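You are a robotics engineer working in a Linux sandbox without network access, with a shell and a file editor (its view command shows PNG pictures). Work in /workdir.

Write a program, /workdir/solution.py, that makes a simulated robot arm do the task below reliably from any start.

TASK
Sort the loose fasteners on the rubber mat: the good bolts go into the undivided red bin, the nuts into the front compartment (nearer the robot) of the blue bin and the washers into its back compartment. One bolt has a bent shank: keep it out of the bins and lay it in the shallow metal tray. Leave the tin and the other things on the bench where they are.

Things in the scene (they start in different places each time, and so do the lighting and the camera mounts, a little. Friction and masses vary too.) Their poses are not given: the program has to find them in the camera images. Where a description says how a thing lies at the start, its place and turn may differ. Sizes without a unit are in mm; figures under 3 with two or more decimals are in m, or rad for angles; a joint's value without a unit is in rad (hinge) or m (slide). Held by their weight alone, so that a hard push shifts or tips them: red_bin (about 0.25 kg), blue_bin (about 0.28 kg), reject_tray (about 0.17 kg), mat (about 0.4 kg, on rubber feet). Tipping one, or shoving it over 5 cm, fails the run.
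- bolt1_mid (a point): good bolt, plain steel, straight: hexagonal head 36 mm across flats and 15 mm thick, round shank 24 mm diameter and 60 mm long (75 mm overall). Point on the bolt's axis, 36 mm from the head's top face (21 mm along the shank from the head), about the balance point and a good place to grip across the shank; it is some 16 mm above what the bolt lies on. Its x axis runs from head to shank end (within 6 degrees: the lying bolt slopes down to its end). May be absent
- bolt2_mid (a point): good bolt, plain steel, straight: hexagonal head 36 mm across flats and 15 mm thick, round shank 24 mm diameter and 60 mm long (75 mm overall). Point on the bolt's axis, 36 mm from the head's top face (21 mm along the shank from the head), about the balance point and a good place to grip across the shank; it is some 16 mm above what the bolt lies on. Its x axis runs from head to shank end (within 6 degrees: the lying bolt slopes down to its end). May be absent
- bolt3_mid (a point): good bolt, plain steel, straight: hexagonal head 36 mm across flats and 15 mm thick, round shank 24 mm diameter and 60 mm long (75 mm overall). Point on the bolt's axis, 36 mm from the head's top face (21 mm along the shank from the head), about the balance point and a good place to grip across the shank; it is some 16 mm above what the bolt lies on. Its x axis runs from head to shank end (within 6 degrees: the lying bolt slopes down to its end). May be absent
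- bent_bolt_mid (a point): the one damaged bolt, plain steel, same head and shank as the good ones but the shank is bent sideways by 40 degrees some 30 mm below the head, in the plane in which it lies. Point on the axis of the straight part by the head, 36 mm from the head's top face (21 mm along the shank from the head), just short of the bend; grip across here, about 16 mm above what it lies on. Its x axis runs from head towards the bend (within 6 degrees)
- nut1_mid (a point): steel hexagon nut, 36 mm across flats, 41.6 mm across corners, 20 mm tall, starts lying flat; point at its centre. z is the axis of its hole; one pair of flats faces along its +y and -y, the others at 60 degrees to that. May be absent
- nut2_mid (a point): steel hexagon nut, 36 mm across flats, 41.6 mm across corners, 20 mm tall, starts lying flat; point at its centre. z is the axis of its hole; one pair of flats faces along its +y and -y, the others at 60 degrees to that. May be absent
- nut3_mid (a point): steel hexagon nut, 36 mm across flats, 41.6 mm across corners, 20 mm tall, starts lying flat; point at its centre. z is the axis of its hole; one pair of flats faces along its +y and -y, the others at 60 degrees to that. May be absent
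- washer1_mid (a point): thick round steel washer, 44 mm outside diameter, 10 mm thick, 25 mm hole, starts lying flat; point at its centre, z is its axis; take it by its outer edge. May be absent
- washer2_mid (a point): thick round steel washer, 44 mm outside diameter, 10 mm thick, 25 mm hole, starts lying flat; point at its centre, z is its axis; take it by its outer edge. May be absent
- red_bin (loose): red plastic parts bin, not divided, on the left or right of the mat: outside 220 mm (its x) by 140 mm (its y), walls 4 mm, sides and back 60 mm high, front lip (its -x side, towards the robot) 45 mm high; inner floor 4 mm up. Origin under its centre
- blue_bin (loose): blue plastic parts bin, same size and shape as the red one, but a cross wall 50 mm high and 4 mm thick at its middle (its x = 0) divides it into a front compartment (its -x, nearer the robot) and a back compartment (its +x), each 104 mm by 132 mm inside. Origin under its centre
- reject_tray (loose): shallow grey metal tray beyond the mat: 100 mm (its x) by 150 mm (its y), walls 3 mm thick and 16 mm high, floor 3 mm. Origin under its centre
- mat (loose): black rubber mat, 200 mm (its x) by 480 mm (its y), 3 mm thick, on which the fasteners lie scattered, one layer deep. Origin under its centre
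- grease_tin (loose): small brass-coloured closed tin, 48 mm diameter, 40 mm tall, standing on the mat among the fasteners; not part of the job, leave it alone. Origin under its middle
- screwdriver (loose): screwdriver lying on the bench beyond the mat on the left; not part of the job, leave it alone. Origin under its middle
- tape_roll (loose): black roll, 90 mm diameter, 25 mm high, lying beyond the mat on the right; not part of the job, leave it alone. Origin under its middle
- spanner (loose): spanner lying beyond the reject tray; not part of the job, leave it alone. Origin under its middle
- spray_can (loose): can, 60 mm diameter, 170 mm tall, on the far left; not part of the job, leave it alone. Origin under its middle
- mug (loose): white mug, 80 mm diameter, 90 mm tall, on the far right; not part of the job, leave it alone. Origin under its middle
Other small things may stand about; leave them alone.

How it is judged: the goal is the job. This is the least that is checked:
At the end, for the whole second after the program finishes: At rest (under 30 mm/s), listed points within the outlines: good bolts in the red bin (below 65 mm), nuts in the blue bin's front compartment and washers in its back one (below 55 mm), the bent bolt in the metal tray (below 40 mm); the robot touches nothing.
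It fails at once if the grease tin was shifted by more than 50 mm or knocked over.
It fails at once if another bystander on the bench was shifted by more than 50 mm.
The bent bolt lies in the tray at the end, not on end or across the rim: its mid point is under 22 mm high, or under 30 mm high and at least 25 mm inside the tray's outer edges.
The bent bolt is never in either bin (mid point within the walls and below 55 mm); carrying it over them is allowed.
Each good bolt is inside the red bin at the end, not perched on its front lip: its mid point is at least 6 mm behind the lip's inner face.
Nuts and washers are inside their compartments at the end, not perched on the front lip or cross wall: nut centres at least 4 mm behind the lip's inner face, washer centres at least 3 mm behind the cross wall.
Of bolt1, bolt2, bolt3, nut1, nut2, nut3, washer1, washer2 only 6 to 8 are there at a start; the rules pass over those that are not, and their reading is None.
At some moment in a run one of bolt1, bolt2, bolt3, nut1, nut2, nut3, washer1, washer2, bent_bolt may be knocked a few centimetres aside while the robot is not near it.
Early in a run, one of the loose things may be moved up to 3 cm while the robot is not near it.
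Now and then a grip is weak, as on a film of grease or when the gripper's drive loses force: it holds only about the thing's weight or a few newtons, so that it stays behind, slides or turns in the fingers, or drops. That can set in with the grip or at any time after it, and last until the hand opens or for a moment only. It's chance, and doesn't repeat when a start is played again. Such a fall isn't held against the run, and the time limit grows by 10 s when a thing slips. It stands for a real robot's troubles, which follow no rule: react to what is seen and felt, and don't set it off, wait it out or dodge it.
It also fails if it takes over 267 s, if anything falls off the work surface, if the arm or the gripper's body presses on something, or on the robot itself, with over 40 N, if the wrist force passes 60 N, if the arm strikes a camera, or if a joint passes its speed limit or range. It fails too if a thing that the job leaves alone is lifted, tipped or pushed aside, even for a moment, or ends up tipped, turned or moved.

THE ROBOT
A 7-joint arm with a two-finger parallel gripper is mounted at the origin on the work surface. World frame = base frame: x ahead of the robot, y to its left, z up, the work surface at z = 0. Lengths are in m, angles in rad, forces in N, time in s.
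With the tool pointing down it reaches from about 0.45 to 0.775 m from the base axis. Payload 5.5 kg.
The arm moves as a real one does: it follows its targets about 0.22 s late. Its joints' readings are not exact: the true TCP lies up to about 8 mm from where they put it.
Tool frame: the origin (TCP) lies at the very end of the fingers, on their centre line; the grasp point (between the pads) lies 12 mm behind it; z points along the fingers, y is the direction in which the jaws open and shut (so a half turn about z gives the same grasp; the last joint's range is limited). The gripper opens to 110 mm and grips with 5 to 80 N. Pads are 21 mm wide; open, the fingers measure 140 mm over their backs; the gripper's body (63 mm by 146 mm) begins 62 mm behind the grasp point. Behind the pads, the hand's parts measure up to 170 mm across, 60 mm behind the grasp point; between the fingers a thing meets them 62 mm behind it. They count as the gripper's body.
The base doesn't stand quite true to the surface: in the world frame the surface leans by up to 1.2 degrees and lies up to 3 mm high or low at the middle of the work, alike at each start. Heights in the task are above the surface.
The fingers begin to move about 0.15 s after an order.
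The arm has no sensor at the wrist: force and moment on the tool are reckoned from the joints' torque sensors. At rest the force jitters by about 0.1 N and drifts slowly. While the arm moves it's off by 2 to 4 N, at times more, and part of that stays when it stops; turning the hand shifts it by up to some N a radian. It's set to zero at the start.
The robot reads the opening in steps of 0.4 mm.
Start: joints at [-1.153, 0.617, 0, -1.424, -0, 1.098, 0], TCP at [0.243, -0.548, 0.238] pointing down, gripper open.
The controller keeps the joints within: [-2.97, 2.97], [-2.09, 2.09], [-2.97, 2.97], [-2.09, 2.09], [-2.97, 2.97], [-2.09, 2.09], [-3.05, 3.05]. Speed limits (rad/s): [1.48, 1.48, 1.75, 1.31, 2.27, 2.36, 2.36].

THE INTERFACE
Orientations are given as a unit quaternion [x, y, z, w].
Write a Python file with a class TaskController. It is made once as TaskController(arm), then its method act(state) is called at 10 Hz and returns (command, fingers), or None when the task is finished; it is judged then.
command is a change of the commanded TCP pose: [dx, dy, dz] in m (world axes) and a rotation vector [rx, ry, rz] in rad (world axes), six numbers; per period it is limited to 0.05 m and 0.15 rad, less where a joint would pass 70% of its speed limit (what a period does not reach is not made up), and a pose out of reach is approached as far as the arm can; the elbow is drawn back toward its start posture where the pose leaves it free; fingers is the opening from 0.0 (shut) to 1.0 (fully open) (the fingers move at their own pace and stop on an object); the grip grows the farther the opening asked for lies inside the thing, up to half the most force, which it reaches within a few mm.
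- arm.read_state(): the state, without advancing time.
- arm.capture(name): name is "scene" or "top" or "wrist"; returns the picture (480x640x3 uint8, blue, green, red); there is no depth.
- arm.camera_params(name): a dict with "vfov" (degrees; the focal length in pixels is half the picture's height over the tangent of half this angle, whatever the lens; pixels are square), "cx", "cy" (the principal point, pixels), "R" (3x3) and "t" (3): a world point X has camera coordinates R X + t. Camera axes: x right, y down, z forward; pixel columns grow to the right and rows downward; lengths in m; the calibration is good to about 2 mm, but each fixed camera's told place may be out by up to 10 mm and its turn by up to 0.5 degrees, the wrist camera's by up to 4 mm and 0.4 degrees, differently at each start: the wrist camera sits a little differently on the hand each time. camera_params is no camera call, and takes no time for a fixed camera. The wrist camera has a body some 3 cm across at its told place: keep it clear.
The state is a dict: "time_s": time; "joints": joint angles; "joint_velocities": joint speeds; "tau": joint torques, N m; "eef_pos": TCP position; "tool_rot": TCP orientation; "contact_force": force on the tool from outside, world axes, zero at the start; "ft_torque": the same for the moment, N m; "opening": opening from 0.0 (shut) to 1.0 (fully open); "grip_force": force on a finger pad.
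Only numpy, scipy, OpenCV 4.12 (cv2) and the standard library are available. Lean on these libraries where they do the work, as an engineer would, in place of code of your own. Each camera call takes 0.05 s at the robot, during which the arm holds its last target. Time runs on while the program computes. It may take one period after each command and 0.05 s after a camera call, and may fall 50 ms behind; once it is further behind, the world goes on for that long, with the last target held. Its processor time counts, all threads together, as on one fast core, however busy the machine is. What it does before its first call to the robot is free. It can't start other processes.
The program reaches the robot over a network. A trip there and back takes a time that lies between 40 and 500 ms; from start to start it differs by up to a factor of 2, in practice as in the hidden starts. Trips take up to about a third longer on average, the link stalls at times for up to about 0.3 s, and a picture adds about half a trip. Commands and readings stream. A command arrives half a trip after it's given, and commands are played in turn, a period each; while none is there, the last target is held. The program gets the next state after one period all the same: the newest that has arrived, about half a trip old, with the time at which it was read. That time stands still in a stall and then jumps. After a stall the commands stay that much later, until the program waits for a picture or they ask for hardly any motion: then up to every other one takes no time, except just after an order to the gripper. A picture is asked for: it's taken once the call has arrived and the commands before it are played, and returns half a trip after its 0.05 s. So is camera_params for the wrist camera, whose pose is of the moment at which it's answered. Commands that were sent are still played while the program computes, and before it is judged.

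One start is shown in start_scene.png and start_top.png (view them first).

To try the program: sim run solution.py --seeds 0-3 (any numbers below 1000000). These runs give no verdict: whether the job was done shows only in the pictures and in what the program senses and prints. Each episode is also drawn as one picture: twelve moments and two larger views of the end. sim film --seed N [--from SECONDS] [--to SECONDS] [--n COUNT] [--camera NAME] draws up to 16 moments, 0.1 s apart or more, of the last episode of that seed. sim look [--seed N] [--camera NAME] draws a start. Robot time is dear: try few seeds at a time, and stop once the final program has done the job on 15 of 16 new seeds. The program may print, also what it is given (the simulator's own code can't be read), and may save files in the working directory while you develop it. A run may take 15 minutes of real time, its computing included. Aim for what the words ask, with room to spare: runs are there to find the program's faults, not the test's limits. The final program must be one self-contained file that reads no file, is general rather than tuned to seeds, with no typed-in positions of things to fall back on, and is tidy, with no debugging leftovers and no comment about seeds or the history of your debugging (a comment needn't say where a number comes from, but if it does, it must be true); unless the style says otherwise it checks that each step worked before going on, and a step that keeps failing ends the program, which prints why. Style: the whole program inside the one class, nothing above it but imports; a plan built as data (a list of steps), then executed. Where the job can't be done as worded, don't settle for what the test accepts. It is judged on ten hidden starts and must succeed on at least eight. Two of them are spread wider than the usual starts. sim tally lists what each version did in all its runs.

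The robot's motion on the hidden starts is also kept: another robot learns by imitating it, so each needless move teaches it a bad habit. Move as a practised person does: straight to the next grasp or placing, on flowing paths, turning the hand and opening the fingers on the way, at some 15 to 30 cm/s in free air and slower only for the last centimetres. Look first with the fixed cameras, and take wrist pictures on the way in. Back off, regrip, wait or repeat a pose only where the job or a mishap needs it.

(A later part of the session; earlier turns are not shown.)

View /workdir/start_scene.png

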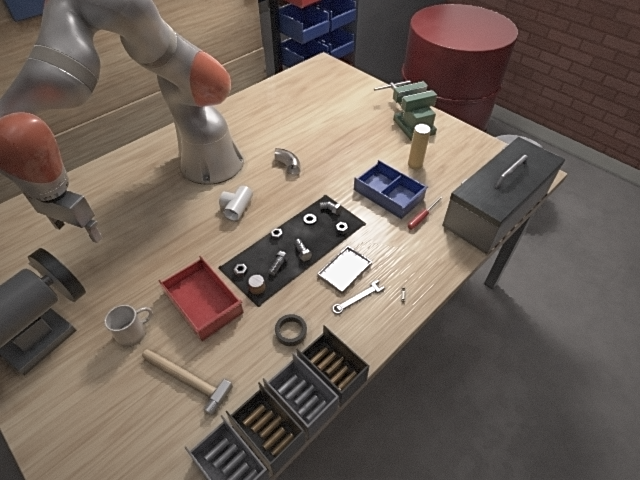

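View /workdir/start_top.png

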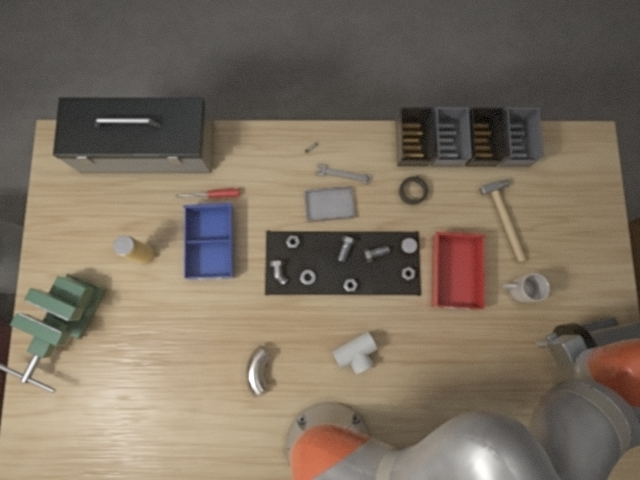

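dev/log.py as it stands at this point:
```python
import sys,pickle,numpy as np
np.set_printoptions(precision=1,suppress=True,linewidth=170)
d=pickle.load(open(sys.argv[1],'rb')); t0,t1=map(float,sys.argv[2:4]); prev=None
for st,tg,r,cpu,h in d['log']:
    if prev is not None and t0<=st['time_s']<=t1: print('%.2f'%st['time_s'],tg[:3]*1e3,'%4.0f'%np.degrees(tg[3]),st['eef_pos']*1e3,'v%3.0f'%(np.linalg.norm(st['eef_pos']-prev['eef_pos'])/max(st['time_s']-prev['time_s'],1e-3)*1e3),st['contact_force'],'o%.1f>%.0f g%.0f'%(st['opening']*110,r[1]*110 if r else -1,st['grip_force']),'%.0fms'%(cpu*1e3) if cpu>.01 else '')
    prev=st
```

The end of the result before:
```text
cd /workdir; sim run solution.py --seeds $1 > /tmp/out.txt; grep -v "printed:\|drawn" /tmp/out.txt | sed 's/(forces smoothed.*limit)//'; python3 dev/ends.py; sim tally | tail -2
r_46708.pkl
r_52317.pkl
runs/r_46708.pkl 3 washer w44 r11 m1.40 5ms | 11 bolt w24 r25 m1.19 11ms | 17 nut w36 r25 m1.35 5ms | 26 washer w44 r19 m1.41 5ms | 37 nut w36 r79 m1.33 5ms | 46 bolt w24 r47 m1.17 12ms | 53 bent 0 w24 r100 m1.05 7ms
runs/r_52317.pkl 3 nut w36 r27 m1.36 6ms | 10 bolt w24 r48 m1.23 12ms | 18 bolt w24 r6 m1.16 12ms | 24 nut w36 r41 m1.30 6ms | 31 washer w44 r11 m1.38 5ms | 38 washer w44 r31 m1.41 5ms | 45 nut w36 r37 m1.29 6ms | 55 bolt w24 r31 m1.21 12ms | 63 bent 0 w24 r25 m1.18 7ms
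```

```bash
cd /workdir && export OPENBLAS_NUM_THREADS=1; sed -n 1300,1340p solution.py; python3 dev/log.py runs/r_46708.pkl 50 62 | head -60; cat dev/logged.py | tail -60; for f in $(grep -o "def [a-z_]*" solution.py | cut -d' ' -f2 | sort -u); do n=$(grep -c "\b$f\b" solution.py); [ $n -lt 2 ] && echo unused $f; done
```

```text
    def along(self, line, distances):
        """Points at these distances along a polyline."""
        return np.column_stack([np.interp(distances, self.lengths(line), axis) for axis in line.T])

    @staticmethod
    def wrap(angle):
        return (angle + np.pi) % (2 * np.pi) - np.pi

    @staticmethod
    def matrix(pose):
        c, s = np.cos(pose[3]), np.sin(pose[3])
        return np.array([[c, -s, 0, pose[0]], [s, c, 0, pose[1]], [0, 0, 1, pose[2]], [0, 0, 0, 1]])

    def placed(self, points, pose):
        """Points given in the frame `pose`, in world coordinates."""
        return points @ self.matrix(pose)[:3, :3].T + pose[:3]

    def compose(self, frame, local):
        """A pose given in `frame`, in world coordinates."""
        return np.append(self.placed(np.array(local[:3]), frame), frame[3] + local[3])

    def relative(self, poses, frame):
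        """World poses, or just their leading coordinates, as seen from `frame`."""
        local = poses - frame[:np.shape(poses)[-1]]
        local[..., :2] = local[..., :2] @ self.matrix(frame)[:2, :2]
        return local
50.04 [538.3 377.3  21.7]   17 [538.2 377.2  36.3] v 71 [-3.3  1.8 -4.7] o23.5>23 g16 
50.14 [538.3 377.3  21.7]   17 [538.2 377.2  31.8] v 45 [-3.4  1.7 -3. ] o23.5>23 g16 
50.23 [538.3 377.3  21.7]   17 [538.2 377.2  27.9] v 42 [-1.9  1.7 -2.7] o23.5>23 g16 
50.34 [538.3 377.3  21.7]   17 [538.2 377.2  24.2] v 34 [-1.6  1.6 -4.1] o23.5>30 g16 
50.44 [538.3 377.3  21.7]   17 [538.2 377.2  22.6] v 16 [-1.3  2.3 -3.9] o23.5>30 g16 37ms
50.75 [538.3 377.3  28.5]   17 [538.3 377.3  21.8] v  3 [-1.2  2.6  1.1] o29.5>30 g0 
50.85 [538.3 377.3  43. ]   17 [538.3 377.3  21.8] v  0 [-1.3  2.5  0.9] o30.2>30 g0 
50.95 [538.3 377.3  65.1]   17 [538.3 377.2  22.4] v  7 [-1.2  3.5 -0.6] o30.2>30 g0 
51.05 [538.1 376.3  86.8]   17 [538.2 377.2  26.8] v 43 [-2.2  2.9 -1.4] o30.2>52 g0 
51.15 [536.  366.7 104.5]   15 [538.2 377.2  37.1] v103 [-2.5  2.  -1.7] o30.2>52 g0 
51.25 [531.5 346.2 117.5]   12 [538.4 377.2  53. ] v159 [-1.5  2.6 -2.1] o30.2>52 g0 
51.35 [525.9 320.6 125.6]    7 [538.3 376.1  71.6] v186 [-2.3  3.  -1. ] o45.7>52 g0 
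51.45 [520.1 294.3 130.5]    3 [537.1 370.4  90. ] v193 [-0.5  5.  -0.7] o51.3>52 g0 
51.55 [514.2 267.7 133.8]   -3 [534.4 356.9 105.5] v207 [-0.5  4.5 -0.3] o52.0>52 g0 
51.65 [508.3 241.1 135.9]   -8 [530.2 336.8 117. ] v236 [-0.9  3.6  0.3] o52.0>52 g0 
51.75 [502.4 214.3 137.4]  -14 [525.1 313.  124.9] v256 [-1.7  3.6 -0.2] o52.0>52 g0 
51.85 [496.6 187.6 138.3]  -20 [519.6 287.4 130.1] v267 [-3.3  4.2 -0.6] o52.0>52 g0 
51.94 [490.7 160.9 138.6]  -27 [514.4 263.3 133.3] v271 [-0.8  3.7  0.3] o52.0>52 g0 
52.05 [484.8 134.1 138.6]  -33 [508.1 234.5 135.8] v273 [-0.6  2.5  1.2] o52.0>52 g0 
52.14 [478.9 107.4 138.1]  -39 [502.7 210.  137.1] v274 [-0.3  3.   0.3] o52.0>52 g0 
52.24 [473.   80.7 137. ]  -45 [496.8 183.3 138. ] v274 [ 0.1  2.1 -0.5] o52.0>52 g0 
52.35 [467.1  54.  135.3]  -51 [490.4 154.2 138.3] v274 [ 0.2  2.6 -1.1] o52.0>52 g0 
52.45 [461.4  27.8 132.8]  -56 [484.6 127.5 138.2] v274 [-0.2  2.8 -0.4] o52.0>52 g0 
52.55 [456.3   4.7 129.4]  -60 [478.7 100.7 137.5] v274 [-0.8  1.5 -0.3] o52.0>52 g0 
52.65 [451.9 -15.3 125.1]  -63 [472.8  74.  136.2] v273 [-0.3  1.2 -1.6] o52.0>52 g0 
52.75 [448.2 -32.1 119.5]  -66 [467.   47.9 134.2] v269 [ 0.   1.1 -1.2] o52.0>52 g0 
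52.85 [445.2 -45.7 111.9]  -68 [461.5  23.4 131.4] v252 [ 0.5 -0.  -2. ] o52.0>52 g0 
52.95 [443.  -55.3 102. ]  -69 [456.5   1.5 127.8] v228 [ 0.7 -0.3  0.4] o52.0>52 g0 
53.04 [442.  -60.2  89.3]  -70 [452.5 -16.  123.4] v202 [ 0.   0.7 -0.9] o52.0>52 g0 
53.15 [440.3 -61.2  77.5]  -66 [448.5 -33.3 116.6] v176 [ 0.1 -0.1  1.9] o52.0>52 g0 92ms
53.48 [439.5 -61.6  64.4]  -65 [442.4 -58.4  92.1] v107 [ 0.2  0.2 -1.7] o52.0>52 g0 
53.58 [439.4 -61.7  51.3]  -64 [442.  -59.7  89.1] v 33 [1.4 0.1 0.6] o52.0>52 g0 
53.68 [439.4 -61.7  40.5]  -64 [441.2 -60.6  82.1] v 72 [ 0.3 -0.1  0.4] o52.0>52 g0 
53.78 [439.4 -61.7  32.5]  -64 [440.4 -61.3  71.7] v104 [-0.5  0.4 -0.3] o52.0>52 g0 
53.88 [439.4 -61.7  26.7]  -64 [439.9 -61.6  59.9] v118 [ 0.7  1.6 -0.1] o52.0>52 g0 
53.98 [439.4 -61.7  22. ]  -64 [439.7 -61.7  48.7] v112 [-0.4 -0.4 -1.4] o52.0>52 g0 
54.08 [439.4 -61.7  17.9]  -64 [439.5 -61.7  39.3] v 94 [-0.2  1.2 -0.2] o52.0>52 g0 
54.18 [439.4 -61.7  17.9]  -64 [439.5 -61.7  31.9] v 74 [-0.6 -0.3 -0. ] o52.0>52 g0 
54.28 [439.4 -61.7  17.9]  -64 [439.4 -61.7  26.1] v 59 [ 0.2 -0.5 -1.3] o52.0>52 g0 
54.38 [439.4 -61.7  17.9]  -64 [439.4 -61.7  21.6] v 45 [-0.4 -0.6 -0.6] o52.0>0 g0 
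54.48 [439.4 -61.7  17.9]  -64 [439.4 -61.7  19.3] v 23 [-1.7 -0.7  0.8] o52.0>0 g0 
54.72 [439.4 -61.7  24.8]  -64 [439.4 -61.7  18. ] v  6 [-3.2 -1.8  4.5] o25.7>0 g35 22ms
54.81 [439.4 -61.7  39.8]  -64 [439.4 -61.7  18. ] v  1 [-2.9 -1.4  6. ] o25.7>0 g35 
54.92 [439.4 -61.7  58.2]  -64 [439.3 -61.7  18.8] v  8 [-1.7 -1.5 -3.7] o25.7>0 g34 
55.02 [442.9 -61.4  75.5]  -65 [439.2 -61.6  23.3] v 45 [-0.5 -1.1 -6. ] o25.7>0 g34 
55.12 [457.8 -60.3  94.1]  -66 [439.3 -61.6  33.3] v100 [ 0.6  0.7 -9.4] o25.7>0 g34 
55.21 [481.5 -58.2 108.5]  -67 [439.9 -61.6  46.5] v144 [ 1.3  4.  -8.1] o23.2>0 g40 
55.32 [507.  -55.3 118.1]  -68 [443.1 -61.3  64.1] v165 [-4.6  0.3 -6.4] o23.2>0 g40 
55.42 [531.9 -51.9 124.8]  -69 [453.  -60.7  80.9] v196 [-4.  -0.4 -6.7] o23.2>0 g40 
55.52 [556.  -47.9 129.5]  -70 [470.4 -59.3  96.2] v232 [-2.1 -0.8 -3.6] o23.2>0 g40 
55.62 [579.4 -43.4 133. ]  -71 [492.3 -57.1 108.5] v252 [-0.5 -1.1 -3.8] o23.2>0 g40 
55.72 [601.9 -38.2 135.3]  -73 [516.  -54.3 117.7] v256 [-1.6 -1.4 -3.8] o23.2>0 g40 
55.82 [623.5 -32.4 136.7]  -74 [540.  -50.7 124.4] v252 [-1.1  0.7 -4.7] o23.2>0 g40 
55.92 [644.2 -25.7 136.9]  -75 [563.7 -46.6 129.3] v245 [-0.6 -1.5 -4. ] o23.2>0 g40 
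56.02 [663.6 -17.6 135.4]  -76 [586.6 -41.8 132.7] v237 [-1.5 -1.9 -3.9] o23.2>0 g40 
56.12 [679.1  -8.6 130.7]  -76 [608.8 -36.4 134.9] v229 [-1.1 -1.8 -3.6] o23.2>0 g40 
56.22 [687.3   0.  120.1]  -77 [630.1 -30.2 135.9] v222 [-0.8  0.3 -4. ] o23.2>0 g40 
56.32 [688.6   4.5 106.7]  -77 [650.  -22.9 135.3] v212 [ 0.6 -1.9 -2.9] o23.2>0 g40 
56.42 [688.6   6.2  92.8]  -77 [666.9 -14.6 132.1] v191 [ 0.7 -1.  -3. ] o23.2>0 g40 
56.52 [689.2   7.1  80.3]  -77 [678.5  -6.4 124.7] v160 [ 0.5  1.  -2.9] o23.2>0 g40 32ms
        return local


import pickle as _pk, time as _tm, copy as _cp, os as _os
_Base = TaskController
class TaskController(_Base):
    INJECT = dict()
    def __init__(s, arm):
        super().__init__(arm); s.log=[]; s.views=[]; s.tops=[]; s.cpu=[]; s.nplace=0; s.force_open=0; s.tp=None
    def snap(s):
        return _cp.deepcopy({k:getattr(s,k) for k in 'stirred state target rest gap top wrist top_shift top_errors floor_information floor_evidence things parts held'.split()})
    def act(s, st):
        t=_tm.process_time()
        try: r=super().act(st)
        except Exception:
            import traceback; print(traceback.format_exc()); r=None
        if r is not None and s.held and s.tp is not None:
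            s.tp-=1
            if s.tp==0: s.force_open=2; s.ow=s.held['width']+.004; s.tp=None; print('  INJECT drop',s.held['part']['model'],np.round(st['eef_pos'],3))
        if r is not None and s.force_open>0: s.force_open-=1; r=(r[0],s.ow/.11)
        s.log.append((st,s.target.copy(),r,_tm.process_time()-t,s.held is not None))
        if r is None or st['contact_force'][2]>22 or (len(s.log)>getattr(s,'saved',0)+30 and st['grip_force']<1 and r[0][2]==0):
            s.saved=len(s.log)
            s.dump(r is None)
        return r
    def dump(s,last=False):
        name='/workdir/runs/%s_%05d.pkl'%(s.INJECT.get('tag','r'),int(s.top[0,3]*1000)%100000)
        if not hasattr(s,'said'): s.said=1; print('saved',name)
        _pk.dump(dict(log=s.log,views=s.views[-36 if last else -5:],tops=s.tops[-4 if last else -1:],first=s.first_picture,end=s.snap()),open(name,'wb'))
    def descend(s,goal,within,wary=False):
        s.dump()
        if s.held and s.INJECT.get('touch'):
            g=goal-(0,0,.018,0); yield from super().descend(g,0.001,True); z=s.state['eef_pos'][2]; n=s.HOMES[s.kind(s.held['part'])][0]
            print('  TOUCH %s at %s yaw %.0f: clearance %.1f, floor error %.1f (est %.1f +-%.1f) picked at %s'%(s.held['part']['model'],np.round(goal[:2]*1e3),np.degrees(goal[3]),(goal[2]-z)*1e3,(z+s.held['pose'][2]-s.BOXES[n][3]-s.floor(goal))*1e3,s.floor(goal)*1e3,s.floor_doubt(goal)*1e3,np.round(s.held['part']['pose'][:3]*1e3,1)))
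            return 0
        if wary: print('  wary at %.1f'%s.state['time_s'])
        return (yield from super().descend(goal,within,wary))
    def place(s,part):
        s.nplace+=1; s.tp=s.INJECT.get(s.nplace) or s.INJECT.pop(s.kind(part),None)
        yield from super().place(part); s.tp=None
        if s.INJECT.get('peek') and s.kind(part) in ('bent','bolt'):
            yield from s.rise(); v=yield from s.look(); sn=s.snap(); i=[p is part for p in s.parts].index(True); sn['parts'][i]['sorted']=False
            s.views.append(dict(what='locate',view=v,snap=sn,i=i,radius=.06))
    def locate(s,view,part,radius):
        rec=dict(what='locate',view=view,snap=s.snap(),i=[p is part for p in s.parts].index(True),radius=radius); s.views.append(rec)
        r=super().locate(view,part,radius); rec['out']=_cp.deepcopy(part); return r
    def fit_box(s,view,name):
        rec=dict(what='box',view=view,snap=s.snap(),name=name)
        if s.held: s.views.append(rec)
        r=super().fit_box(view,name); rec['out']=_cp.deepcopy(s.things[name]); return r
    def update_parts(s,pic):
        s.tops.append((pic,s.snap())); super().update_parts(pic)
    def look(s):
        s0=s.state; rec=np.array(s.recent); tg=s.target.copy(); n=len(s.log); cap=s.arm.capture; S=[]
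        class A:
            def __getattr__(a,k): return getattr(arm,k)
            def capture(a,k): r=arm.capture(k); S.append(arm.read_state()); return r
        arm=s.arm; s.arm=A()
        v=yield from super().look()
        s.arm=arm; v['timing']=dict(s0=s0,recent=rec,target=tg,S=S,n=n); return v
unused __init__
unused act
Exception ignored on flushing sys.stdout:
BrokenPipeError: [Errno 32] Broken pipe
```

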